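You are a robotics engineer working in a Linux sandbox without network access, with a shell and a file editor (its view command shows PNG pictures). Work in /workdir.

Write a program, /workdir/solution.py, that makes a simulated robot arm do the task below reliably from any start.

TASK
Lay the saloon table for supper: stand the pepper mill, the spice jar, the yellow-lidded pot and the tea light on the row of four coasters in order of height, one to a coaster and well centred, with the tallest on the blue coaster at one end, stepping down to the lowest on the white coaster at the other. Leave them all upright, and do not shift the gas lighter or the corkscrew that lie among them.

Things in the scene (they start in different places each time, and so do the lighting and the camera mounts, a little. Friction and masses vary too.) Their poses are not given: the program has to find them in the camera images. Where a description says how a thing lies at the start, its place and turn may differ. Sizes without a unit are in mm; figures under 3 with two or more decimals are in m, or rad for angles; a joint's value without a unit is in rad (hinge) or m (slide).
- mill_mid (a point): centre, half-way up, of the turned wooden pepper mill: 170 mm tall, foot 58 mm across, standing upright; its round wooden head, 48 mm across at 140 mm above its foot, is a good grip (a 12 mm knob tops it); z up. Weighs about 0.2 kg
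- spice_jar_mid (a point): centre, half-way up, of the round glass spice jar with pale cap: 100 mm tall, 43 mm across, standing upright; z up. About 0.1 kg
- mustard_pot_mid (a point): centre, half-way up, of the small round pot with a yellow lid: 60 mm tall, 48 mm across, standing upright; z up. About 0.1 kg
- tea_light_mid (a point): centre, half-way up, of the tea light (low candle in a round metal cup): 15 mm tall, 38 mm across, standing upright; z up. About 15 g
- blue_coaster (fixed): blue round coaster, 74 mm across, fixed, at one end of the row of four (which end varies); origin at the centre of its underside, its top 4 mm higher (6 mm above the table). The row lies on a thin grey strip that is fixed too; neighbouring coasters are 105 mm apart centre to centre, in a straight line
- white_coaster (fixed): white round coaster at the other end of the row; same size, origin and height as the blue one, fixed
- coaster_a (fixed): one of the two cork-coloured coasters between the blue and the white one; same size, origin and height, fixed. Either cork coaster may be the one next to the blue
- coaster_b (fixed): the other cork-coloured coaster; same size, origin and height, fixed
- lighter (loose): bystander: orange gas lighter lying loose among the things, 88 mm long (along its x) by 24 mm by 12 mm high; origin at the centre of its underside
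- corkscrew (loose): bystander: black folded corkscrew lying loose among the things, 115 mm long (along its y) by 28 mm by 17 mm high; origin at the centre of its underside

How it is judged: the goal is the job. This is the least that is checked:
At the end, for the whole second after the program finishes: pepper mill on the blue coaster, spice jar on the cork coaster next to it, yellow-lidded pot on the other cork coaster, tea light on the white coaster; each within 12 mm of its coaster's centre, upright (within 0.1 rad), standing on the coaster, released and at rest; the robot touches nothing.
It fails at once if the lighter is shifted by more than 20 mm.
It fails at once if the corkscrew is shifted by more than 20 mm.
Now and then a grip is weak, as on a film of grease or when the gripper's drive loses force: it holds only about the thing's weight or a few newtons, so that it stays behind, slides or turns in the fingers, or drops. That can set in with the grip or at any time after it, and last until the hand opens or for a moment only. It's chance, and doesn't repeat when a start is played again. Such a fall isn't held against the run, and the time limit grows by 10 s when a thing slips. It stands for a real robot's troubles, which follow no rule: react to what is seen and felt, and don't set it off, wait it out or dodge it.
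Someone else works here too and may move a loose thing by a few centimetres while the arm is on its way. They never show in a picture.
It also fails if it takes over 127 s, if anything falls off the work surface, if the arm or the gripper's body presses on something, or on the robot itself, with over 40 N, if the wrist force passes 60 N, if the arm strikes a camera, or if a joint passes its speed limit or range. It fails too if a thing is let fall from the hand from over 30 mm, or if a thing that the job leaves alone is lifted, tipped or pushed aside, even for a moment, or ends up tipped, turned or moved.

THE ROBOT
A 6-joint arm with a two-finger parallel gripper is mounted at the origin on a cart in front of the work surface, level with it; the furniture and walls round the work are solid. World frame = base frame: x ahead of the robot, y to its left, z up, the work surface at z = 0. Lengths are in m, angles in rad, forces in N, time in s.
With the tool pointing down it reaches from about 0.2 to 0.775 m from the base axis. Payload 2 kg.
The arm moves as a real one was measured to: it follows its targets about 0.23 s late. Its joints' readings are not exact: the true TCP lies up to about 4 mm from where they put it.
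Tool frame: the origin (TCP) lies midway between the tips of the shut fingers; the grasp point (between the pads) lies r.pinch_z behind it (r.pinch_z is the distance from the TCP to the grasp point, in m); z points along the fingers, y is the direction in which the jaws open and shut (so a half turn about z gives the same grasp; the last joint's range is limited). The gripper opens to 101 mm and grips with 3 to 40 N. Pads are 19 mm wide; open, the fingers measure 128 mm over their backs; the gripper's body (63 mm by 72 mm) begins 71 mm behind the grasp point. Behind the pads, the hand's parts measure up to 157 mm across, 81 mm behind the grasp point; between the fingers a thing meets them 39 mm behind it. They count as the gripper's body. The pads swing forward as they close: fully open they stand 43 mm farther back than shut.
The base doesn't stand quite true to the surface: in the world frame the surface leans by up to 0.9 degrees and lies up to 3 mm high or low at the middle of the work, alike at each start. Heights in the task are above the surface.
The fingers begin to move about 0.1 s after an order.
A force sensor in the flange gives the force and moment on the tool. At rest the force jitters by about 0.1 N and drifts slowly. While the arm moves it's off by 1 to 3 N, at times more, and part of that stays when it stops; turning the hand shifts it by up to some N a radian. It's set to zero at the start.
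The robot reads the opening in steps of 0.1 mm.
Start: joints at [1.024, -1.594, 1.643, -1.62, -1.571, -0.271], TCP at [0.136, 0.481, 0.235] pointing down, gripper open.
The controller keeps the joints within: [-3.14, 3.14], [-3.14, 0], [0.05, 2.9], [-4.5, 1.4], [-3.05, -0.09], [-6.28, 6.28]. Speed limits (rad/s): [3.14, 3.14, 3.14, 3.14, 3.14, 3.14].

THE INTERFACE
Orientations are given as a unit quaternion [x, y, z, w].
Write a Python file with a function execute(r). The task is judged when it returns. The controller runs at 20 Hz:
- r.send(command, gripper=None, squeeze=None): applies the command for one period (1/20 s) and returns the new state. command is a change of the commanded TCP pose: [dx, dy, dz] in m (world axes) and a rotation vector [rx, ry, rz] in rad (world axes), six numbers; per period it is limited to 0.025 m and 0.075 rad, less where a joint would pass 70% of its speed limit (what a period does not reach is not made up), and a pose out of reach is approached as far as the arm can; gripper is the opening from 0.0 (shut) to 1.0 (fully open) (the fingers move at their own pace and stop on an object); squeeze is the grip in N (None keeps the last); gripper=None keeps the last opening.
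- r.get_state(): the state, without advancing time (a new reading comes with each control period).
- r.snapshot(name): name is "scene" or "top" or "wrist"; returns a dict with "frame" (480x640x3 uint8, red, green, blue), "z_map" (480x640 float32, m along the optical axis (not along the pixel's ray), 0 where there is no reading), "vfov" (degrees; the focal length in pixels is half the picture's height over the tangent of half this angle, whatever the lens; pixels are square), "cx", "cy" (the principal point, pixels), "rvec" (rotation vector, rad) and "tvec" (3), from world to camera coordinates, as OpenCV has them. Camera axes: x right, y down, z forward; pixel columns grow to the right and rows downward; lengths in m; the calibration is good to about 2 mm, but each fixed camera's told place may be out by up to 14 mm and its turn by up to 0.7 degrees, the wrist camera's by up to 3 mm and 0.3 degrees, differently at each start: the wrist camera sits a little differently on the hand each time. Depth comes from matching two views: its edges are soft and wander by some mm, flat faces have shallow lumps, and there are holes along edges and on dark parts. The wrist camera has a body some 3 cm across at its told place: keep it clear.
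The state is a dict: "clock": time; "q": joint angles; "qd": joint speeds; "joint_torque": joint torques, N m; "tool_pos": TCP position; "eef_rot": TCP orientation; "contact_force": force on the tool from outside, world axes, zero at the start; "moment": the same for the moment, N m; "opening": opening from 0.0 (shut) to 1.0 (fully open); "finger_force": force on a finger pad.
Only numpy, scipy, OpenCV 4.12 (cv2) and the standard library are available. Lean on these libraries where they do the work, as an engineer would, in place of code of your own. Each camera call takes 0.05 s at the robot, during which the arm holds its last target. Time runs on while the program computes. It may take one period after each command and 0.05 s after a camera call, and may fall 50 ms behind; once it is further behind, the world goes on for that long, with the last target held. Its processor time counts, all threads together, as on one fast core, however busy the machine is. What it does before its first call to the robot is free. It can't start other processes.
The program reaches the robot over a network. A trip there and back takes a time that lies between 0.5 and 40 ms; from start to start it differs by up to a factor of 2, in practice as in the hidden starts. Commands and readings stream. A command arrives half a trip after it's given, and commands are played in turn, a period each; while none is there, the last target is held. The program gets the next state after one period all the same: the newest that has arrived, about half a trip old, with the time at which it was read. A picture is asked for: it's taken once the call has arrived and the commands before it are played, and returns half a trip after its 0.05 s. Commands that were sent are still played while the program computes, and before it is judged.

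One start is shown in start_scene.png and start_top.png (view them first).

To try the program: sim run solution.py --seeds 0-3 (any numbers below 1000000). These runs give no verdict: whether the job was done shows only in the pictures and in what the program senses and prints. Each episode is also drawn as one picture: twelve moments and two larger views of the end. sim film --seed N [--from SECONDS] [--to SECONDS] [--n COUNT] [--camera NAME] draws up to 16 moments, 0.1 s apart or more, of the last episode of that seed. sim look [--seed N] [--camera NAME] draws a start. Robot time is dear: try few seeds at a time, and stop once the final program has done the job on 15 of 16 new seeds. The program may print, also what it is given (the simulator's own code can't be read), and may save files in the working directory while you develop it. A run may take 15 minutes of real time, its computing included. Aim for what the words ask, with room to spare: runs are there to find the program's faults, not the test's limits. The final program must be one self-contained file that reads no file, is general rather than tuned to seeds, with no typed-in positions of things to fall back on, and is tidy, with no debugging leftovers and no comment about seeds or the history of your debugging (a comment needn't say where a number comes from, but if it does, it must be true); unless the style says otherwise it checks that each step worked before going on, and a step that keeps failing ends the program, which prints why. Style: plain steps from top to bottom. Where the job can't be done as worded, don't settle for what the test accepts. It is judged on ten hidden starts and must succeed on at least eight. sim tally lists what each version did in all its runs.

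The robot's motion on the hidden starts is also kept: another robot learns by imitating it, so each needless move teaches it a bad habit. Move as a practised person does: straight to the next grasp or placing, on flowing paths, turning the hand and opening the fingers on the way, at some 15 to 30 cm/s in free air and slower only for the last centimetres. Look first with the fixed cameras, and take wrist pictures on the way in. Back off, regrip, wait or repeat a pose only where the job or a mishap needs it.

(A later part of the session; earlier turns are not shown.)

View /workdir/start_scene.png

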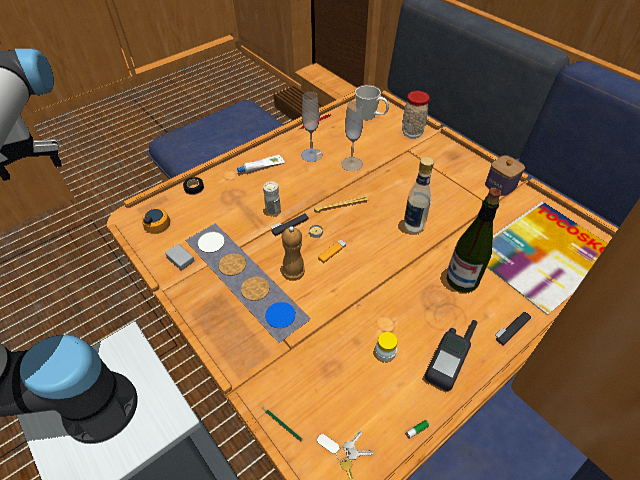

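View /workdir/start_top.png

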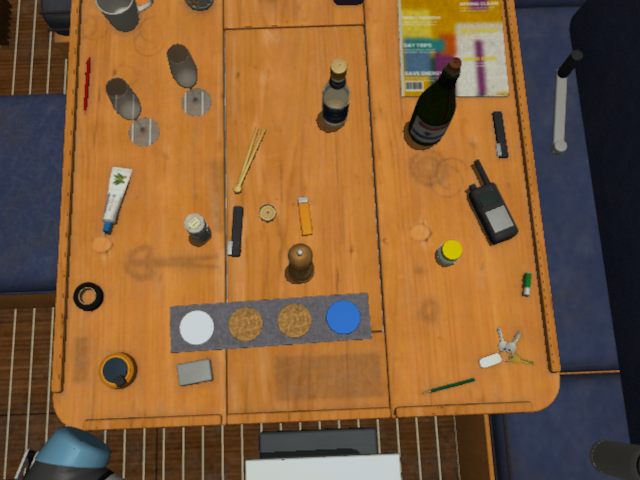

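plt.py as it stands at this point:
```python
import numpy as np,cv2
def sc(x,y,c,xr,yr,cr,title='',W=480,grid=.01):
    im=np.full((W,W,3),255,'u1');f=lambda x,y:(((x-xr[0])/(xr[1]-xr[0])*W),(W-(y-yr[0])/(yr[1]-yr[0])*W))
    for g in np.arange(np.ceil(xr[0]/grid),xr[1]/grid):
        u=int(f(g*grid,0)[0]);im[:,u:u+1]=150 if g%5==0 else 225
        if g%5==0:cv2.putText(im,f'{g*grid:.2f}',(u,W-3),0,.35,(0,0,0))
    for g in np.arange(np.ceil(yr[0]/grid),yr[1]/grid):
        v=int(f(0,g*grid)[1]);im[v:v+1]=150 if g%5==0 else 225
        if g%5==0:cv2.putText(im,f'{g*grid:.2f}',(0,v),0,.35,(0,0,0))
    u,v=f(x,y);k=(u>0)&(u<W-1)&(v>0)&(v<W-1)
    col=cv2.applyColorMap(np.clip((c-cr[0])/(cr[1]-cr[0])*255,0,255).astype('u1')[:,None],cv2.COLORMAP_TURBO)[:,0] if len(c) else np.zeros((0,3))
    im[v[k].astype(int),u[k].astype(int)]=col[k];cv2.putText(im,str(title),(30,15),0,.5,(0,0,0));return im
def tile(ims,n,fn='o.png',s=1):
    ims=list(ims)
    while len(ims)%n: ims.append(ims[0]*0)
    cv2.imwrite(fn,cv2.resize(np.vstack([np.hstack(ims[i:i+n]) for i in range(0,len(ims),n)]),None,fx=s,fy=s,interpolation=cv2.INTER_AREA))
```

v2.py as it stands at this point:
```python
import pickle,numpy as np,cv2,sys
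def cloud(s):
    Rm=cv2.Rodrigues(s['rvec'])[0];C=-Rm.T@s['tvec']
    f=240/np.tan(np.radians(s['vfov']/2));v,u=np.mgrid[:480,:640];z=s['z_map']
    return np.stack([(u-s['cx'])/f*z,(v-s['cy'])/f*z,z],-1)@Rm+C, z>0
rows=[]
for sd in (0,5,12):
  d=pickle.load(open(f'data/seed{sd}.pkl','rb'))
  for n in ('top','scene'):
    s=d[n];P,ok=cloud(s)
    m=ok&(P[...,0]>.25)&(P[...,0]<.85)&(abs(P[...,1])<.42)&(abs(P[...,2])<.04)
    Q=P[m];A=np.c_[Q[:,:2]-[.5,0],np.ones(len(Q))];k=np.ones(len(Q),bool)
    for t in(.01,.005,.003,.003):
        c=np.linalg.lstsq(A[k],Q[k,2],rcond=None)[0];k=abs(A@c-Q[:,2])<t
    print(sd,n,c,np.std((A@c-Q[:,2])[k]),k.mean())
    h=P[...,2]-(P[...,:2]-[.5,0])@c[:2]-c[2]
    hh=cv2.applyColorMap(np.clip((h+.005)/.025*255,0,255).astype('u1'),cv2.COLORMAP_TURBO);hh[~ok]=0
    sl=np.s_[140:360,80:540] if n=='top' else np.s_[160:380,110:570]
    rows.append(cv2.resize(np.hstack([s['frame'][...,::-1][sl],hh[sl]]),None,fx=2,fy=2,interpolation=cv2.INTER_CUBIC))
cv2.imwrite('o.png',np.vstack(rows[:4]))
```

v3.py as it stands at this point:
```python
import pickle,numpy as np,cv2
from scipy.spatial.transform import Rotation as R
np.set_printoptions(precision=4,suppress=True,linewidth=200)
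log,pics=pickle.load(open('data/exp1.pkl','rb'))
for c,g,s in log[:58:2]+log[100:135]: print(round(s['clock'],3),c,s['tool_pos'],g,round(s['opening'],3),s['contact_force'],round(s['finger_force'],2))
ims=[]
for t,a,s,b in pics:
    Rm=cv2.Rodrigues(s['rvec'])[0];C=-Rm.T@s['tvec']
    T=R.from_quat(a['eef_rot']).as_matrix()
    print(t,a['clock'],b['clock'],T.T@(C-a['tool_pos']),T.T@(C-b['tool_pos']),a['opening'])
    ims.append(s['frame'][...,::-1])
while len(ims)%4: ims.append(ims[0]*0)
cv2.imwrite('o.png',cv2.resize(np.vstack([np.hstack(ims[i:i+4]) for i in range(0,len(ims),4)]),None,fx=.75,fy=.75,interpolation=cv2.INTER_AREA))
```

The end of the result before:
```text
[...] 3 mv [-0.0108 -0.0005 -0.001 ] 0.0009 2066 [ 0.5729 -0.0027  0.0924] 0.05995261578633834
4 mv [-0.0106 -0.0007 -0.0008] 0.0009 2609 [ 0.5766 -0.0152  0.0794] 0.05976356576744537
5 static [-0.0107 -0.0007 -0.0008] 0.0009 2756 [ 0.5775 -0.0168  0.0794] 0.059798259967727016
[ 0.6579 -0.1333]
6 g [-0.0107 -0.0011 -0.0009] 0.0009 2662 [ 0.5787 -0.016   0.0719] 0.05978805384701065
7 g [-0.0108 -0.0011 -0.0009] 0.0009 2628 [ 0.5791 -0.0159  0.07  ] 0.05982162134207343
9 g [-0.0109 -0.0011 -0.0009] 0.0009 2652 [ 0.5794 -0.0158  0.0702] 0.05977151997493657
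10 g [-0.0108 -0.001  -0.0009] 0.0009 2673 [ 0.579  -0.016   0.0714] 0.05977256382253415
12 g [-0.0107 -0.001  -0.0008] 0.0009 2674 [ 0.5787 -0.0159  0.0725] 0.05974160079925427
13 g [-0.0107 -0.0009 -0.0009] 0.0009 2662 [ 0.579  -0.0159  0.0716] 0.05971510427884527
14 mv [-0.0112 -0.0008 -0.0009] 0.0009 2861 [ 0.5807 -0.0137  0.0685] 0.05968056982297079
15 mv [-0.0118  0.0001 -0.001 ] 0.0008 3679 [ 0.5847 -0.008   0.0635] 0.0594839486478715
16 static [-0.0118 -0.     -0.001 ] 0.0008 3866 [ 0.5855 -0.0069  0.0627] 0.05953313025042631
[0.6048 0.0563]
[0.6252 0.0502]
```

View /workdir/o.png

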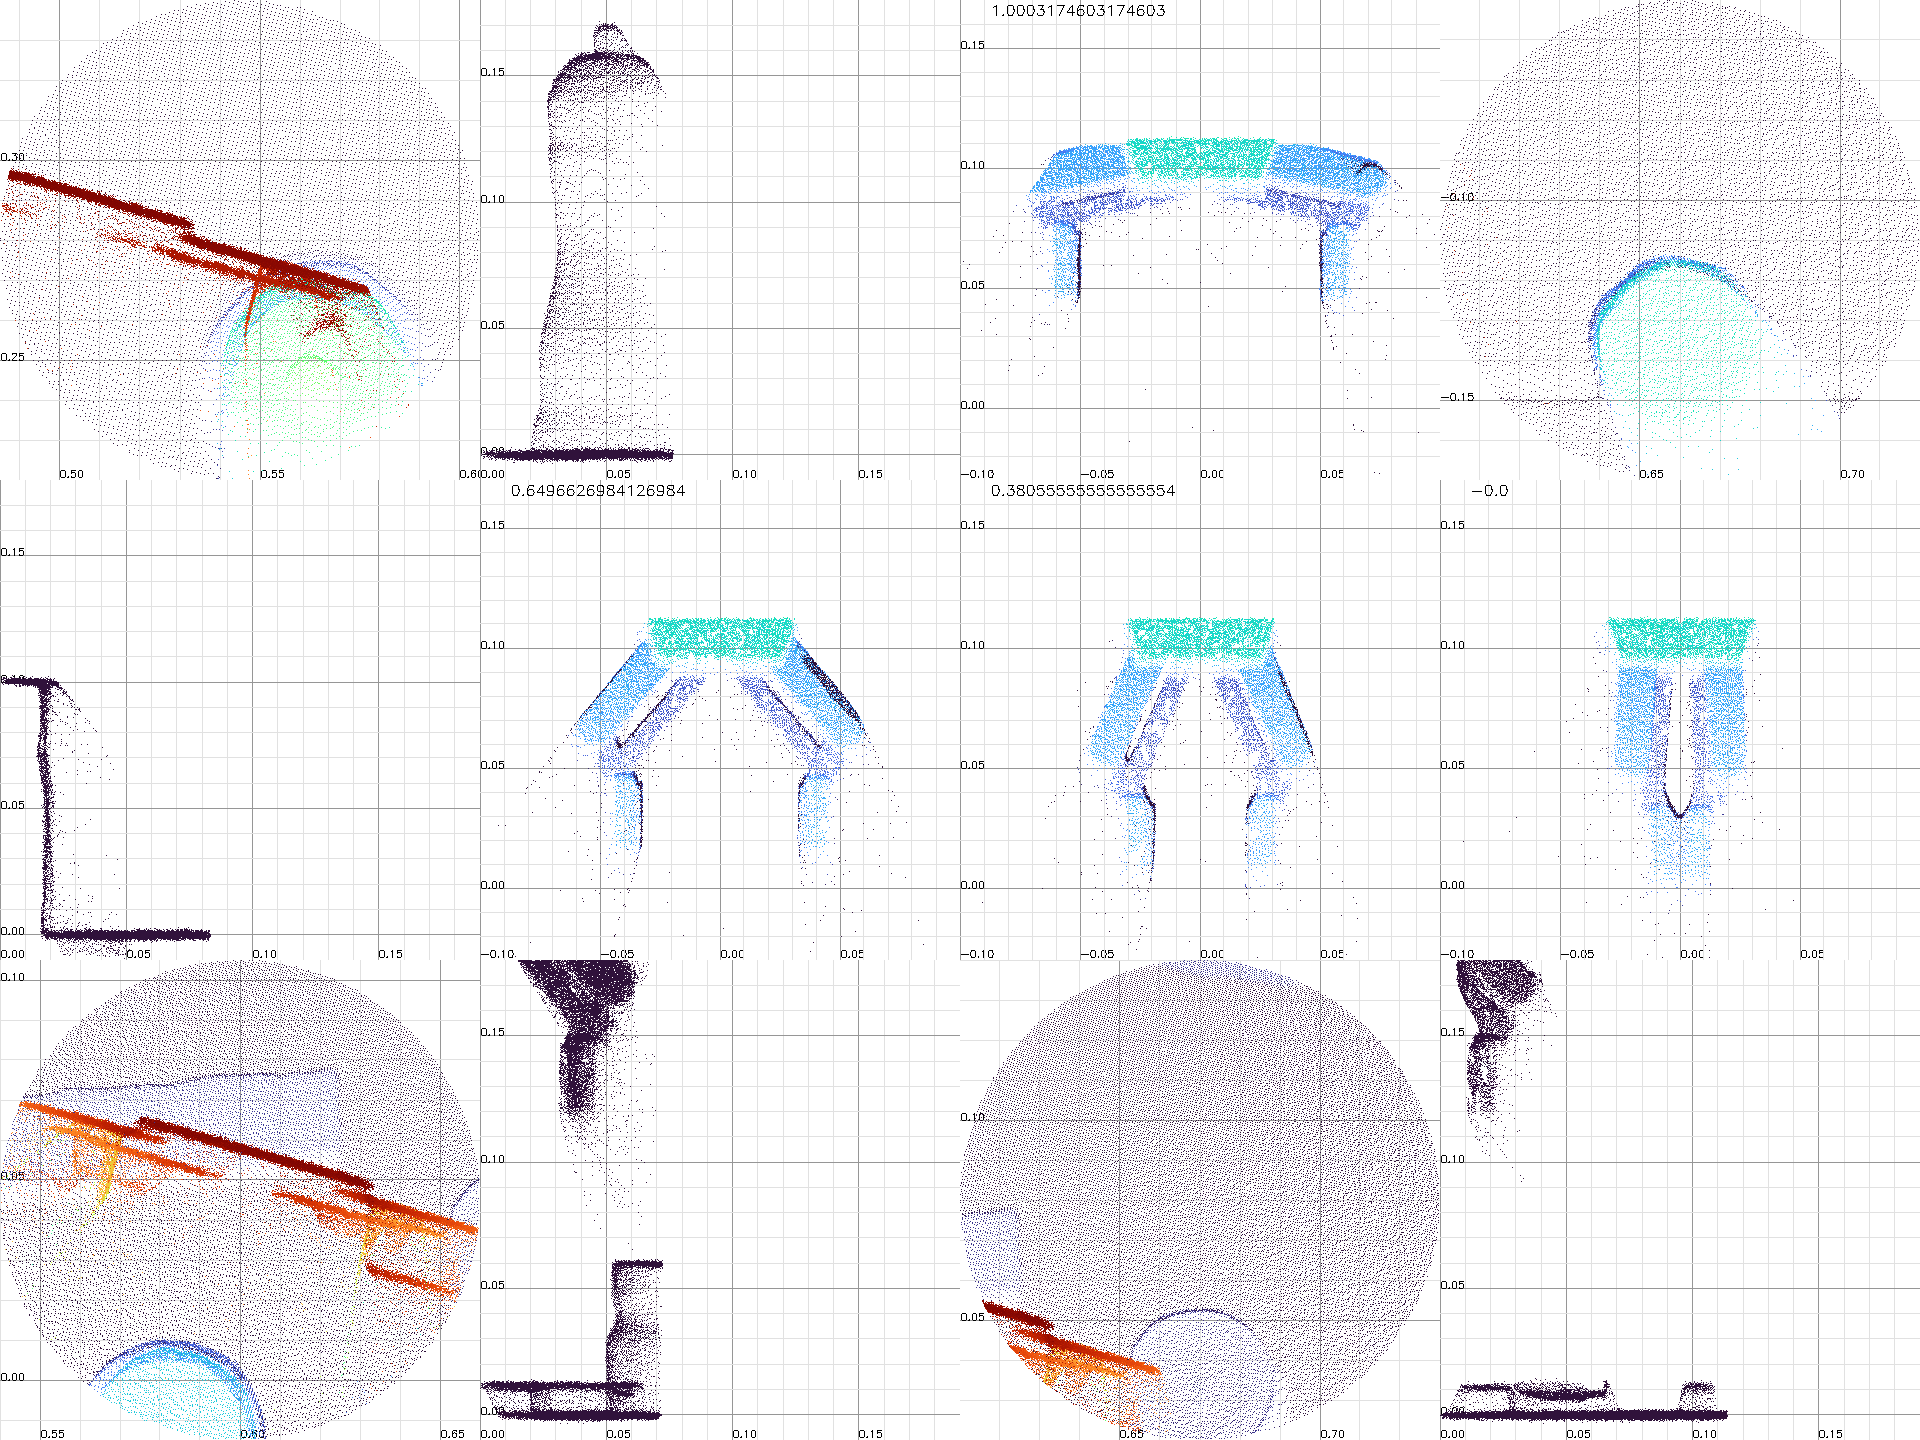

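```bash
cd /workdir; cat > per.py <<'E'
from dataclasses import dataclass

import cv2
import numpy as np
from scipy.spatial.transform import Rotation

cv2.setNumThreads(1)

PITCH, COASTER_RADIUS, COASTER_TOP = 0.105, 0.037, 0.006
WORK_CENTRE, WORK_HALF = np.array([0.55, 0.0]), np.array([0.30, 0.48])
REACH = 0.775

@dataclass(eq=False)
class Thing:
    name: str
    height: float
    radius: float
    face: float      # height of the round face the cameras look for
    face_radius: float
    face_band: tuple
    xy: np.ndarray = None
    base: float = 0.0

def things():
    return [Thing('pepper mill',.170,.029,.152,.021,(.006,.022)),
        Thing('spice jar',.100,.0215,.100,.0205,(.005,.006)),
        Thing('yellow-lidded pot',.060,.024,.060,.021,(.005,.006)),
        Thing('tea light',.015,.019,.011,.019,(.006,.008))]

class Patch:
    """A level rectangle of cells, at a height above the table, as one camera sees it."""
    def __init__(self, view, centre, half, level, cell):
        self.cell = cell
        self.corner = np.asarray(centre) - half
        nx, ny = (2 * np.broadcast_to(half, 2) / cell).astype(int) + 1
        to_camera = np.column_stack([view.rot[:, 1] * cell, view.rot[:, 0] * cell, view.rot @ (np.r_[self.corner, level] - view.eye)])
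        warp = view.lens @ to_camera
        self.rgb = cv2.warpPerspective(view.rgb, warp, (ny, nx), flags=cv2.INTER_LINEAR | cv2.WARP_INVERSE_MAP).astype(np.float32)
        self.height = cv2.warpPerspective(view.height, warp, (ny, nx), flags=cv2.INTER_NEAREST | cv2.WARP_INVERSE_MAP, borderValue=UNSEEN)
    def warmth(self):
        red, blue = self.rgb[..., 0], self.rgb[..., 2]
        return (red - blue) / (red + blue + 10)
    def peak(self, score):
        _, best, _, (j, i) = cv2.minMaxLoc(score)
        return self.corner + self.cell * np.array([i, j]), best
    def offsets(self, radius):
        n = int(radius / self.cell) + 1
        dx, dy = np.mgrid[-n:n + 1, -n:n + 1].astype(np.float32) * self.cell
        return dx, dy, np.hypot(dx, dy) + 1e-9
    def disc_score(self, evidence, radius, slack=0.0):
        _, _, rho = self.offsets(radius + slack + 0.009)
        inner = (rho < radius - slack) * rho
        outer = (rho > radius + slack) & (rho < radius + slack + 0.009)
        fill = cv2.filter2D(evidence, -1, inner / inner.sum(), borderType=cv2.BORDER_CONSTANT)
        gap = cv2.filter2D(evidence, -1, -1.0 * outer / outer.sum(), borderType=cv2.BORDER_CONSTANT)
        return (fill + gap) / 2
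    def rim_score(self, feature, step, radius, ceiling):
        """Share of a circle along which the feature drops outwards by about `step`."""
        smooth = cv2.GaussianBlur(feature, (0, 0), 1.0)
        gx, gy = (cv2.Sobel(smooth, -1, a, b, scale=1/8) for a, b in ((0, 1), (1, 0)))
        seen = cv2.erode((self.height < ceiling).astype(np.uint8), np.ones((5, 5)))
        gain = seen / np.maximum(np.hypot(gx, gy), step / 4)
        dx, dy, rho = self.offsets(radius + 3 * self.cell)
        ring = np.exp(-0.5 * ((rho - radius) / self.cell) ** 2)
        ring /= ring.sum()
        return -sum(cv2.filter2D(g * gain, -1, ring * d / rho, borderType=cv2.BORDER_CONSTANT) for g, d in ((gx, dx), (gy, dy)))

UNSEEN = 9.0
class View:
    def __init__(self, shot):
        self.rgb = shot['frame']
        focal = 240 / np.tan(np.radians(shot['vfov']) / 2)
        self.lens = np.array([[focal, 0, shot['cx']], [0, focal, shot['cy']], [0, 0, 1]])
        self.rot = cv2.Rodrigues(np.asarray(shot['rvec'], float))[0]
        self.eye = -self.rot.T @ shot['tvec']
        self.depth = cv2.medianBlur(shot['z_map'], 3)
        p = self.points(8).reshape(-1, 3)
        p = p[(np.abs(p[:, :2] - WORK_CENTRE) < WORK_HALF).all(1) & (np.abs(p[:, 2]) < 0.04)]
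        a = np.c_[p[:, :2], np.ones(len(p))]
        plane = np.array([0, 0, np.median(p[:, 2])])
        for band in (0.012, 0.006, 0.003, 0.002, 0.002):
            keep = np.abs(a @ plane - p[:, 2]) < band
            plane = np.linalg.lstsq(a[keep], p[keep, 2], rcond=None)[0]
        self.plane = plane
        lean = Rotation.from_rotvec([plane[1], -plane[0], 0]).as_matrix()
        self.rot, self.eye = self.rot @ lean, (self.eye - [0, 0, plane[2]]) @ lean
        k = self.rot[:, 2] @ np.linalg.inv(self.lens)
        v, u = np.ogrid[:480, :640]
        self.height = np.where(self.depth > 0, self.eye[2] + self.depth * (k[0] * u + k[1] * v + k[2]), UNSEEN).astype(np.float32)
    def points(self, stride):
        v, u = np.mgrid[:480:stride, :640:stride]
        rays = np.dstack([u, v, np.ones_like(u)]) @ (np.linalg.inv(self.lens).T @ self.rot)
        return self.eye + rays * self.depth[::stride, ::stride, None]

def coaster_scores(patch):
    warmth = patch.warmth()
    light = np.log(patch.rgb[..., 2] + 10)
    cork = patch.rim_score(warmth, 0.3, COASTER_RADIUS, 0.016)
    return [patch.rim_score(-warmth, 0.4, COASTER_RADIUS, 0.016), cork, cork, patch.rim_score(light, 0.3, COASTER_RADIUS, 0.016)]

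def find_row(view):
    patch = Patch(view, WORK_CENTRE, WORK_HALF, COASTER_TOP, 0.002)
    scores = coaster_scores(patch)
    blue, _ = patch.peak(scores[0] + patch.disc_score(np.where(patch.warmth() < -0.2, 1, -1).astype(np.float32), COASTER_RADIUS))
    angle = np.radians(np.arange(0, 360, 0.25))
    rows = blue + PITCH * np.arange(4)[:, None, None] * np.c_[np.cos(angle), np.sin(angle)]
    cells = ((rows - patch.corner) / patch.cell).astype(np.float32)
    support = np.array([cv2.remap(s, c[None, :, 1], c[None, :, 0], cv2.INTER_LINEAR)[0] for s, c in zip(scores, cells)])
    best = support.sum(0).argmax()
    return rows[:, best], support[:, best]

def thing_score(view, thing, centre, half, base, coarse):
    level = base + thing.face
    patch = Patch(view, centre, half, level, 0.002 if coarse else 0.001)
    below, above = thing.face_band
    if coarse and thing.height > 0.03:
        below, above = below + 0.010, above + 0.006
    evidence = np.where(patch.height > level + above, 0, np.where(patch.height > level - below, 1, -1)).astype(np.float32)
    score = patch.disc_score(evidence, thing.face_radius, 0.003 if coarse else 0)
    if coarse and thing.height < 0.03:
        rim = patch.rim_score(-patch.warmth(), 0.2, thing.radius, 0.03)
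        return patch, score, rim
    return patch, score, score
E
cat > t1.py <<'E'
from per import *
import pickle,time
np.set_printoptions(precision=3,suppress=True,linewidth=220)
def two(p,s):
    xy,b=p.peak(s);s=s.copy();i,j=((xy-p.corner)/p.cell).round().astype(int);cv2.circle(s,(j,i),int(.03/p.cell),-1,-1);x2,b2=p.peak(s);return f'{xy} {b:.2f}/{b2:.2f}'
for sd in range(14):
    d=pickle.load(open(f'data/seed{sd}.pkl','rb'))
    for n in('top','scene'):
        t=time.process_time();v=View(d[n]);t1=time.process_time();row,sup=find_row(v);t2=time.process_time()
        o=[]
        for th in things():
            p,s,r=thing_score(v,th,WORK_CENTRE,WORK_HALF,0,True);o.append(two(p,s))
        o.append(two(p,r));o.append(two(p,(r+s)/2))
        print(sd,n[:3],row[0],sup,*o,sep=' | ')
print(t1-t,t2-t1,time.process_time()-t2)
log,pics=pickle.load(open('data/exp1.pkl','rb'))
d=pickle.load(open(f'data/seed0.pkl','rb'));v=View(d['top']);row,_=find_row(v);T=things()
for th in T:
    p,s,r=thing_score(v,th,WORK_CENTRE,WORK_HALF,0,True);th.xy=p.peak(s+r)[0]
for t,a,s,b in pics:
    if t=='gs':continue
    t0=time.process_time();v=View(s);o=[]
    for th in T:
        p,sc,_=thing_score(v,th,th.xy,.07,0,False);o.append(two(p,sc))
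    for k in range(4):
        p=Patch(v,row[k],.07,.006,.001);xy,b=p.peak(coaster_scores(p)[k]);o.append(f'{xy} {b:.2f}')
    print(t,*o,round(time.process_time()-t0,3))
E
python3 t1.py
```

```text
0 | top | [ 0.5   -0.176] | [0.958 0.908 0.907 0.941] | [0.568 0.242] 0.92/0.39 | [ 0.662 -0.138] 0.98/0.37 | [ 0.588 -0.016] 1.00/0.52 | [ 0.802 -0.442] 0.83/0.78 | [0.674 0.034] 0.75/0.73 | [0.674 0.032] 0.74/0.74
0 | sce | [ 0.492 -0.176] | [0.894 0.889 0.884 0.776] | [0.548 0.232] 0.70/0.55 | [ 0.648 -0.144] 0.89/0.61 | [ 0.574 -0.016] 0.83/0.79 | [0.662 0.034] 0.85/0.77 | [0.596 0.164] 0.71/0.56 | [0.596 0.164] 0.70/0.60
1 | top | [0.504 0.16 ] | [0.963 0.933 0.925 0.941] | [ 0.59  -0.016] 0.90/0.54 | [ 0.584 -0.23 ] 0.97/0.39 | [0.542 0.31 ] 1.00/0.57 | [ 0.698 -0.044] 0.90/0.84 | [0.596 0.178] 0.72/0.72 | [ 0.698 -0.044] 0.81/0.75
1 | sce | [0.52  0.146] | [0.963 0.919 0.912 0.899] | [ 0.602 -0.042] 0.70/0.60 | [ 0.598 -0.248] 0.91/0.58 | [0.556 0.294] 0.83/0.68 | [0.614 0.162] 0.83/0.83 | [0.612 0.164] 0.65/0.62 | [0.612 0.164] 0.73/0.72
2 | top | [ 0.448 -0.272] | [0.953 0.917 0.92  0.933] | [0.528 0.17 ] 0.90/0.47 | [0.61  0.172] 0.99/0.37 | [ 0.682 -0.054] 1.00/0.44 | [ 0.806 -0.438] 0.84/0.80 | [ 0.592 -0.248] 0.74/0.69 | [ 0.592 -0.248] 0.74/0.74
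2 | sce | [ 0.432 -0.262] | [0.921 0.904 0.925 0.869] | [0.51  0.168] 0.75/0.48 | [0.588 0.174] 0.79/0.58 | [ 0.664 -0.048] 0.85/0.69 | [ 0.58  -0.236] 0.85/0.80 | [0.75  0.104] 0.66/0.58 | [0.752 0.104] 0.72/0.64
3 | top | [0.434 0.108] | [0.906 0.895 0.9   0.912] | [0.67 0.  ] 0.55/0.54 | [ 0.684 -0.17 ] 0.50/0.37 | [ 0.828 -0.272] 0.33/0.30 | [ 0.802 -0.452] 0.77/0.60 | [ 0.8   -0.448] 0.59/0.57 | [ 0.802 -0.45 ] 0.67/0.48
3 | sce | [0.43  0.118] | [0.945 0.896 0.88  0.665] | [ 0.656 -0.002] 0.71/0.52 | [ 0.672 -0.16 ] 0.88/0.63 | [0.554 0.02 ] 0.91/0.75 | [ 0.796 -0.434] 0.73/0.72 | [0.604 0.168] 0.64/0.56 | [0.604 0.17 ] 0.68/0.64
4 | top | [0.638 0.072] | [0.948 0.912 0.893 0.881] | [ 0.604 -0.294] 0.88/0.49 | [0.61  0.346] 0.95/0.43 | [ 0.628 -0.112] 0.94/0.56 | [0.528 0.134] 0.94/0.88 | [0.528 0.13 ] 0.84/0.72 | [0.528 0.132] 0.88/0.79
4 | sce | [0.636 0.072] | [0.927 0.906 0.896 0.84 ] | [ 0.606 -0.304] 0.86/0.54 | [0.608 0.346] 0.78/0.52 | [ 0.626 -0.12 ] 0.89/0.70 | [0.522 0.13 ] 0.89/0.82 | [0.528 0.212] 0.72/0.64 | [0.528 0.212] 0.76/0.72
5 | top | [ 0.456 -0.04 ] | [0.942 0.892 0.891 0.916] | [0.594 0.202] 0.90/0.50 | [ 0.54  -0.244] 0.89/0.37 | [ 0.61  -0.206] 0.98/0.46 | [0.602 0.32 ] 0.89/0.79 | [0.602 0.322] 0.74/0.73 | [0.602 0.322] 0.79/0.75
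5 | sce | [ 0.458 -0.04 ] | [0.965 0.892 0.903 0.682] | [0.584 0.192] 0.65/0.55 | [ 0.542 -0.244] 0.96/0.65 | [ 0.62  -0.204] 0.83/0.74 | [ 0.806 -0.436] 0.78/0.76 | [0.588 0.124] 0.67/0.58 | [ 0.806 -0.436] 0.67/0.65
6 | top | [ 0.446 -0.184] | [0.903 0.891 0.905 0.849] | [0.644 0.162] 0.93/0.60 | [ 0.608 -0.208] 0.99/0.44 | [ 0.668 -0.26 ] 1.00/0.54 | [0.678 0.294] 0.79/0.73 | [0.694 0.066] 0.77/0.71 | [0.68  0.298] 0.72/0.64
6 | sce | [ 0.45  -0.172] | [0.915 0.896 0.914 0.784] | [0.638 0.158] 0.68/0.55 | [ 0.612 -0.204] 0.93/0.61 | [ 0.672 -0.25 ] 0.96/0.73 | [0.698 0.076] 0.92/0.80 | [ 0.806 -0.428] 0.65/0.56 | [ 0.806 -0.43 ] 0.71/0.66
7 | top | [0.468 0.212] | [0.943 0.912 0.908 0.913] | [ 0.65  -0.216] 0.94/0.57 | [ 0.696 -0.006] 0.97/0.40 | [0.66 0.19] 0.95/0.55 | [0.602 0.132] 0.83/0.74 | [ 0.57  -0.074] 0.81/0.67 | [0.6   0.132] 0.73/0.66
7 | sce | [0.462 0.218] | [0.932 0.895 0.898 0.817] | [ 0.634 -0.222] 0.78/0.53 | [ 0.686 -0.01 ] 0.82/0.55 | [0.654 0.19 ] 0.87/0.69 | [ 0.56  -0.068] 0.88/0.81 | [0.592 0.138] 0.69/0.66 | [0.592 0.138] 0.74/0.72
8 | top | [0.432 0.218] | [0.943 0.906 0.906 0.946] | [0.55  0.024] 0.91/0.57 | [ 0.52 -0.22] 0.99/0.42 | [0.604 0.21 ] 0.97/0.48 | [0.572 0.138] 0.86/0.78 | [ 0.668 -0.092] 0.79/0.67 | [0.57  0.138] 0.75/0.74
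8 | sce | [0.446 0.218] | [0.923 0.892 0.891 0.816] | [0.558 0.018] 0.72/0.58 | [ 0.534 -0.222] 0.95/0.59 | [0.612 0.204] 0.85/0.70 | [ 0.81  -0.446] 0.79/0.79 | [ 0.816 -0.444] 0.64/0.61 | [ 0.814 -0.444] 0.70/0.65
9 | top | [ 0.512 -0.218] | [0.936 0.919 0.914 0.917] | [ 0.584 -0.008] 0.93/0.55 | [0.618 0.122] 0.89/0.37 | [ 0.686 -0.218] 0.99/0.50 | [0.622 0.304] 0.97/0.82 | [0.62  0.306] 0.72/0.70 | [0.62  0.304] 0.82/0.75
9 | sce | [ 0.494 -0.216] | [0.942 0.893 0.887 0.784] | [ 0.562 -0.014] 0.81/0.50 | [0.594 0.12 ] 0.88/0.57 | [ 0.662 -0.216] 0.95/0.72 | [0.598 0.308] 0.97/0.75 | [0.572 0.232] 0.65/0.57 | [0.594 0.302] 0.66/0.65
10 | top | [0.428 0.17 ] | [0.903 0.916 0.914 0.96 ] | [ 0.592 -0.262] 0.80/0.17 | [0.618 0.218] 0.95/0.36 | [ 0.642 -0.008] 0.98/0.51 | [ 0.714 -0.05 ] 0.97/0.86 | [ 0.714 -0.05 ] 0.71/0.68 | [ 0.714 -0.05 ] 0.84/0.77
10 | sce | [0.434 0.17 ] | [0.893 0.906 0.888 0.889] | [ 0.592 -0.268] 0.78/0.56 | [0.626 0.21 ] 0.81/0.55 | [ 0.646 -0.01 ] 0.88/0.75 | [ 0.798 -0.43 ] 0.86/0.79 | [0.542 0.14 ] 0.70/0.60 | [0.54 0.14] 0.73/0.71
11 | top | [0.444 0.156] | [0.962 0.921 0.906 0.925] | [ 0.644 -0.008] 0.90/0.42 | [0.592 0.314] 0.99/0.40 | [0.61  0.168] 1.00/0.50 | [ 0.576 -0.316] 0.96/0.81 | [0.632 0.074] 0.71/0.69 | [ 0.574 -0.318] 0.82/0.76
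11 | sce | [0.446 0.15 ] | [0.958 0.926 0.914 0.834] | [ 0.642 -0.022] 0.70/0.50 | [0.584 0.302] 0.77/0.61 | [0.61  0.164] 0.90/0.74 | [ 0.578 -0.32 ] 0.98/0.85 | [0.634 0.068] 0.69/0.63 | [ 0.788 -0.442] 0.73/0.71
12 | top | [ 0.478 -0.048] | [0.937 0.931 0.931 0.948] | [ 0.604 -0.258] 0.91/0.57 | [0.58  0.108] 0.97/0.40 | [0.608 0.364] 0.99/0.58 | [0.654 0.04 ] 0.89/0.88 | [0.654 0.038] 0.77/0.70 | [0.654 0.04 ] 0.83/0.75
12 | sce | [ 0.48  -0.062] | [0.958 0.918 0.913 0.871] | [ 0.6   -0.276] 0.80/0.59 | [0.58  0.094] 0.90/0.53 | [0.606 0.346] 0.81/0.71 | [0.656 0.024] 0.87/0.81 | [0.648 0.24 ] 0.74/0.62 | [0.648 0.242] 0.70/0.67
13 | top | [ 0.462 -0.098] | [0.906 0.905 0.899 0.942] | [ 0.66  -0.098] 0.81/0.45 | [0.664 0.252] 0.97/0.40 | [ 0.638 -0.254] 1.00/0.49 | [0.742 0.062] 0.84/0.79 | [0.648 0.122] 0.73/0.69 | [0.744 0.062] 0.76/0.71
13 | sce | [ 0.446 -0.11 ] | [0.947 0.922 0.919 0.876] | [ 0.638 -0.116] 0.73/0.53 | [0.648 0.236] 0.87/0.56 | [ 0.62 -0.27] 0.97/0.78 | [0.632 0.112] 0.92/0.85 | [0.726 0.048] 0.65/0.62 | [ 0.794 -0.44 ] 0.74/0.73
0.002332019999999879 0.061526781999999614 0.07811980000000052
static [0.562 0.249] 0.91/0.00 [ 0.689 -0.131] 0.14/0.13 [0.57  0.027] 0.13/0.12 [0.669 0.034] 0.72/0.34 [ 0.43  -0.246] -0.00 [ 0.483 -0.069] 0.45 [0.469 0.034] 0.85 [0.456 0.138] 0.88 0.057
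mv [0.562 0.249] 0.90/0.00 [ 0.693 -0.127] 0.14/0.12 [0.571 0.012] 0.13/0.11 [0.669 0.033] 0.77/0.33 [ 0.43  -0.246] -0.00 [ 0.483 -0.069] 0.58 [0.469 0.034] 0.85 [0.456 0.138] 0.93 0.056
mv [0.562 0.246] 0.87/0.10 [ 0.657 -0.13 ] 0.32/0.13 [ 0.581 -0.01 ] 0.66/0.12 [0.67  0.033] 0.79/0.34 [ 0.497 -0.174] 0.42 [ 0.483 -0.071] 0.86 [0.47  0.033] 0.85 [0.457 0.138] 0.80 0.058
mv [0.498 0.194] 0.00/0.00 [ 0.658 -0.133] 0.89/0.15 [ 0.581 -0.013] 0.93/0.00 [0.67  0.033] 0.87/0.32 [ 0.498 -0.176] 0.94 [ 0.484 -0.072] 0.86 [0.47  0.031] 0.86 [0.457 0.136] 0.94 0.055
mv [0.498 0.172] 0.00/0.00 [ 0.658 -0.134] 0.89/0.16 [ 0.581 -0.015] 0.93/0.00 [0.669 0.033] 0.81/0.22 [ 0.498 -0.176] 0.94 [ 0.484 -0.073] 0.87 [0.47 0.03] 0.86 [0.457 0.136] 0.26 0.054
static [0.498 0.172] 0.00/0.00 [ 0.658 -0.134] 0.88/0.15 [ 0.582 -0.015] 0.94/0.06 [0.669 0.032] 0.58/0.11 [ 0.498 -0.176] 0.93 [ 0.484 -0.073] 0.87 [0.47 0.03] 0.86 [0.446 0.092] 0.15 0.053
g [0.498 0.172] 0.00/0.00 [ 0.658 -0.135] 0.89/0.01 [ 0.582 -0.016] 0.92/0.06 [0.669 0.032] 0.57/0.11 [ 0.498 -0.176] 0.93 [ 0.484 -0.073] 0.87 [0.47 0.03] 0.86 [0.446 0.092] 0.15 0.054
g [0.498 0.172] 0.00/0.00 [ 0.658 -0.135] 0.86/0.00 [ 0.581 -0.015] 0.93/0.06 [0.67  0.031] 0.56/0.11 [ 0.498 -0.176] 0.93 [ 0.484 -0.073] 0.87 [0.47 0.03] 0.86 [0.446 0.092] 0.15 0.054
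g [0.498 0.172] 0.00/0.00 [ 0.658 -0.135] 0.90/0.00 [ 0.582 -0.015] 0.94/0.06 [0.67  0.032] 0.58/0.11 [ 0.498 -0.177] 0.69 [ 0.484 -0.073] 0.87 [0.47 0.03] 0.86 [0.446 0.092] 0.15 0.053
g [0.498 0.172] 0.00/0.00 [ 0.658 -0.135] 0.89/0.00 [ 0.582 -0.016] 0.93/0.06 [0.669 0.032] 0.57/0.11 [ 0.498 -0.177] 0.62 [ 0.484 -0.073] 0.87 [0.47 0.03] 0.86 [0.446 0.092] 0.14 0.055
g [0.498 0.172] 0.00/0.00 [ 0.658 -0.134] 0.91/0.00 [ 0.582 -0.016] 0.93/0.06 [0.67  0.032] 0.56/0.11 [ 0.498 -0.177] 0.71 [ 0.484 -0.073] 0.87 [0.47 0.03] 0.86 [0.446 0.092] 0.14 0.054
g [0.498 0.172] 0.00/0.00 [ 0.658 -0.135] 0.89/0.00 [ 0.581 -0.015] 0.93/0.06 [0.669 0.032] 0.58/0.11 [ 0.497 -0.176] 0.50 [ 0.484 -0.073] 0.87 [0.47 0.03] 0.86 [0.446 0.091] 0.15 0.054
mv [0.498 0.172] 0.00/0.00 [ 0.658 -0.134] 0.90/0.20 [ 0.582 -0.014] 0.94/0.00 [0.67  0.033] 0.91/0.25 [ 0.498 -0.176] 0.95 [ 0.484 -0.073] 0.86 [0.47  0.031] 0.86 [0.457 0.136] 0.37 0.054
mv [0.498 0.172] 0.00/0.00 [ 0.659 -0.131] 0.77/0.13 [ 0.583 -0.013] 0.92/0.20 [0.67  0.033] 0.90/0.33 [ 0.499 -0.174] 0.18 [ 0.485 -0.071] 0.40 [0.471 0.032] 0.78 [0.457 0.136] 0.74 0.053
static [0.498 0.172] 0.00/0.00 [ 0.659 -0.128] 0.44/0.11 [ 0.583 -0.012] 0.91/0.19 [0.67  0.033] 0.87/0.33 [ 0.506 -0.119] 0.07 [ 0.485 -0.07 ] 0.32 [0.471 0.032] 0.70 [0.457 0.137] 0.64 0.053
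```

```bash
cd /workdir; cat > t2.py <<'E'
from per import *
from plt import tile
import pickle
TL={0:((.674,.033),(.662,.034)),1:((.698,-.044),(.712,-.06)),2:((.592,-.248),(.58,-.236)),3:((.6,.26),(.6,.27)),4:((.528,.132),(.522,.13)),5:((.602,.322),(.6,.32)),6:((.694,.066),(.698,.076)),7:((.57,-.074),(.56,-.068)),8:((.668,-.092),(.675,-.095)),9:((.62,.305),(.598,.308)),10:((.714,-.05),(.72,-.055)),11:((.575,-.317),(.578,-.32)),12:((.654,.04),(.656,.024)),13:((.744,.062),(.726,.048))}
if __name__=='__main__':
  I=[]
  for sd in range(14):
    d=pickle.load(open(f'data/seed{sd}.pkl','rb'))
    for k,n in enumerate(('top','scene')):
        v=View(d[n]);p=Patch(v,TL[sd][k],.04,.012,.0005)
        w=np.clip(p.warmth()*255/.8,0,255).astype('u1')
        g=np.clip((p.rgb[...,1]/(p.rgb[...,0]+1)-.5)*500,0,255).astype('u1')
        I.append(np.hstack([p.rgb[...,::-1].astype('u1'),cv2.applyColorMap(w,cv2.COLORMAP_TURBO),cv2.applyColorMap(g,cv2.COLORMAP_TURBO)]))
  tile(I,4)
E
python3 t2.py
```

View /workdir/o.png

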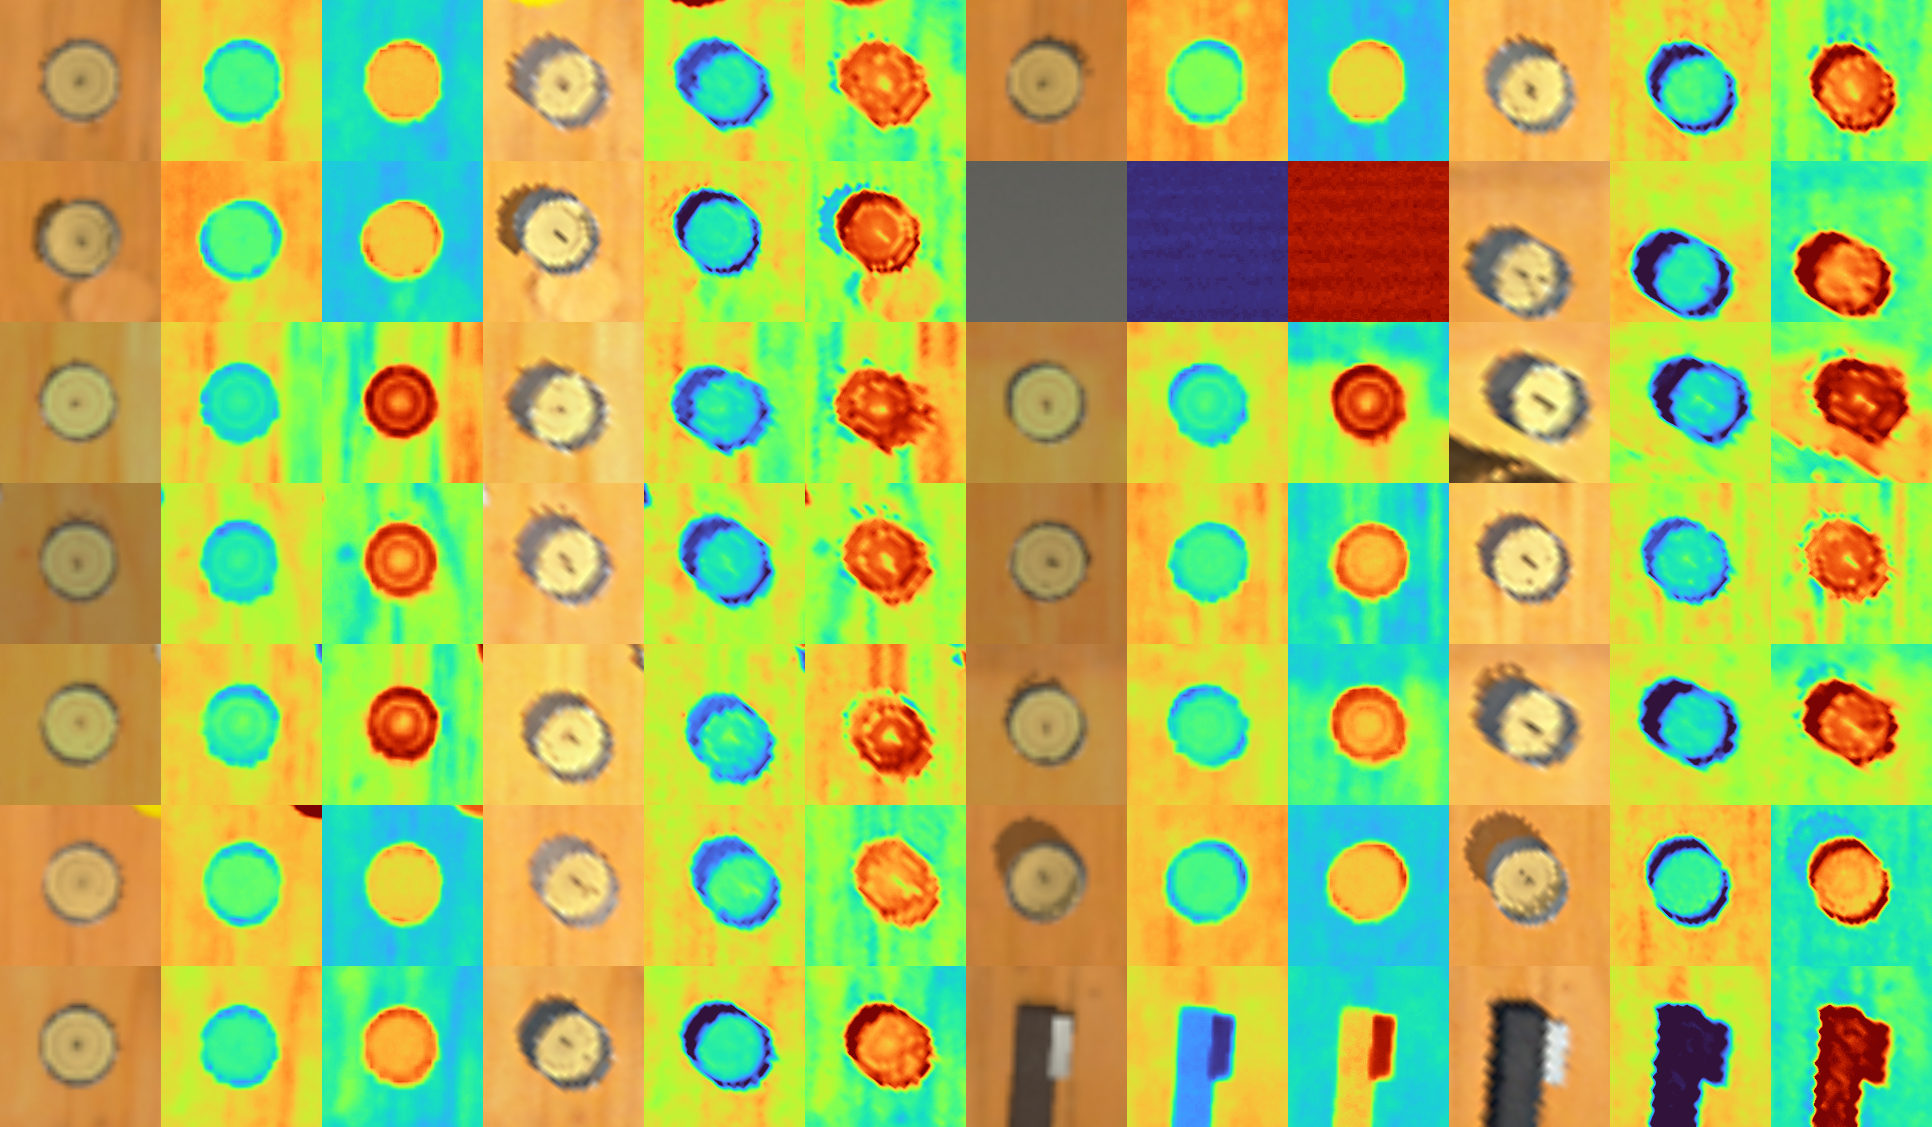

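```bash
cd /workdir; cat > t3.py <<'E'
from per import *
from t2 import TL
import pickle,time
np.set_printoptions(precision=3,suppress=True,linewidth=220)
def two(p,s):
    xy,b=p.peak(s);s=s.copy();i,j=((xy-p.corner)/p.cell).round().astype(int);cv2.circle(s,(j,i),int(.03/p.cell),-1,-1);x2,b2=p.peak(s);return f'{xy} {b:.2f}/{b2:.2f} {x2}'
for sd in range(14):
    d=pickle.load(open(f'data/seed{sd}.pkl','rb'))
    for k,n in enumerate(('top','scene')):
        v=View(d[n]);th=things()[3]
        p,s,r=thing_score(v,th,WORK_CENTRE,WORK_HALF,0,True)
        w=p.warmth()
        wood=cv2.medianBlur(np.clip(w*255,0,255).astype('u1'),51)/np.float32(255)
        lum=p.rgb[...,1];lw=cv2.medianBlur(lum.astype('u1'),51)
        pale=w<wood-.08
        ev=np.where(p.height>.03,0,np.where(pale,1,-1)).astype('f4')
        s2=p.disc_score(ev,.021,.003)
        wax=cv2.blur((pale&(w>.25*wood)&(lum>.75*lw)).astype('f4'),(9,9))
        tot=np.minimum((s+s2)/2,wax+.2)
        print(sd,n[:3],TL[sd][k],two(p,s2),two(p,tot),sep=' | ')
E
python3 t3.py
```

```text
0 | top | (0.674, 0.033) | [0.674 0.032] 1.00/0.76 [0.606 0.16 ] | [0.676 0.032] 0.89/0.57 [0.782 0.428]
0 | sce | (0.662, 0.034) | [0.664 0.034] 0.90/0.77 [0.596 0.162] | [0.664 0.034] 0.88/0.44 [0.758 0.432]
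1 | top | (0.698, -0.044) | [ 0.698 -0.044] 1.00/0.76 [0.598 0.176] | [ 0.698 -0.044] 0.95/0.49 [0.754 0.444]
1 | sce | (0.712, -0.06) | [ 0.716 -0.058] 0.92/0.81 [0.614 0.164] | [ 0.718 -0.058] 0.87/0.42 [0.768 0.432]
2 | top | (0.592, -0.248) | [ 0.59  -0.248] 0.97/0.80 [0.766 0.094] | [ 0.59 -0.25] 0.88/0.50 [0.782 0.436]
2 | sce | (0.58, -0.236) | [ 0.574 -0.238] 0.91/0.77 [0.752 0.106] | [ 0.576 -0.238] 0.87/0.46 [0.746 0.444]
3 | top | (0.6, 0.26) | [ 0.476 -0.246] 0.76/0.73 [ 0.408 -0.248] | [0.774 0.416] 0.50/0.38 [ 0.484 -0.478]
3 | sce | (0.6, 0.27) | [0.618 0.268] 0.86/0.74 [0.606 0.168] | [0.618 0.266] 0.78/0.44 [0.748 0.424]
4 | top | (0.528, 0.132) | [0.528 0.13 ] 1.00/0.75 [0.532 0.212] | [0.528 0.132] 0.97/0.51 [0.746 0.432]
4 | sce | (0.522, 0.13) | [0.526 0.13 ] 0.92/0.82 [0.528 0.214] | [0.524 0.13 ] 0.90/0.48 [0.74 0.43]
5 | top | (0.602, 0.322) | [0.602 0.322] 1.00/0.78 [0.59 0.12] | [0.602 0.32 ] 0.94/0.46 [0.756 0.436]
5 | sce | (0.6, 0.32) | [0.598 0.328] 0.83/0.83 [0.59  0.124] | [0.6   0.328] 0.80/0.40 [0.75  0.432]
6 | top | (0.694, 0.066) | [0.692 0.066] 1.00/0.80 [0.68  0.298] | [0.69  0.066] 0.73/0.50 [0.762 0.426]
6 | sce | (0.698, 0.076) | [0.698 0.078] 0.90/0.77 [0.684 0.316] | [0.698 0.078] 0.91/0.46 [0.756 0.44 ]
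7 | top | (0.57, -0.074) | [ 0.568 -0.074] 1.00/0.77 [0.6   0.132] | [ 0.572 -0.076] 0.74/0.59 [0.77 0.43]
7 | sce | (0.56, -0.068) | [ 0.558 -0.07 ] 0.97/0.82 [0.592 0.136] | [ 0.56  -0.068] 0.91/0.40 [0.748 0.432]
8 | top | (0.668, -0.092) | [ 0.668 -0.094] 1.00/0.80 [0.57  0.138] | [ 0.67  -0.092] 0.84/0.52 [0.772 0.416]
8 | sce | (0.675, -0.095) | [ 0.682 -0.092] 0.96/0.83 [0.582 0.138] | [ 0.684 -0.092] 0.87/0.55 [0.612 0.202]
9 | top | (0.62, 0.305) | [0.62  0.306] 1.00/0.79 [0.596 0.23 ] | [0.622 0.304] 0.98/0.50 [0.776 0.438]
9 | sce | (0.598, 0.308) | [0.598 0.31 ] 0.86/0.80 [0.574 0.232] | [0.598 0.308] 0.92/0.52 [0.766 0.434]
10 | top | (0.714, -0.05) | [ 0.712 -0.048] 1.00/0.76 [0.534 0.138] | [ 0.714 -0.05 ] 0.98/0.50 [0.75  0.438]
10 | sce | (0.72, -0.055) | [ 0.72  -0.048] 0.93/0.84 [0.542 0.14 ] | [ 0.72  -0.048] 0.78/0.61 [0.624 0.21 ]
11 | top | (0.575, -0.317) | [ 0.572 -0.318] 1.00/0.79 [0.632 0.072] | [ 0.574 -0.316] 0.98/0.48 [0.74  0.434]
11 | sce | (0.578, -0.32) | [ 0.576 -0.32 ] 0.98/0.81 [0.634 0.068] | [ 0.576 -0.32 ] 0.97/0.50 [0.748 0.428]
12 | top | (0.654, 0.04) | [0.652 0.038] 1.00/0.81 [0.648 0.252] | [0.654 0.04 ] 0.95/0.55 [0.77  0.442]
12 | sce | (0.656, 0.024) | [0.656 0.026] 0.94/0.81 [0.648 0.24 ] | [0.656 0.026] 0.90/0.48 [0.76  0.422]
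13 | top | (0.744, 0.062) | [0.648 0.12 ] 1.00/0.80 [0.744 0.06 ] | [0.646 0.12 ] 0.66/0.50 [0.766 0.444]
13 | sce | (0.726, 0.048) | [0.632 0.108] 0.90/0.82 [0.726 0.048] | [0.632 0.11 ] 0.89/0.48 [0.752 0.428]
```

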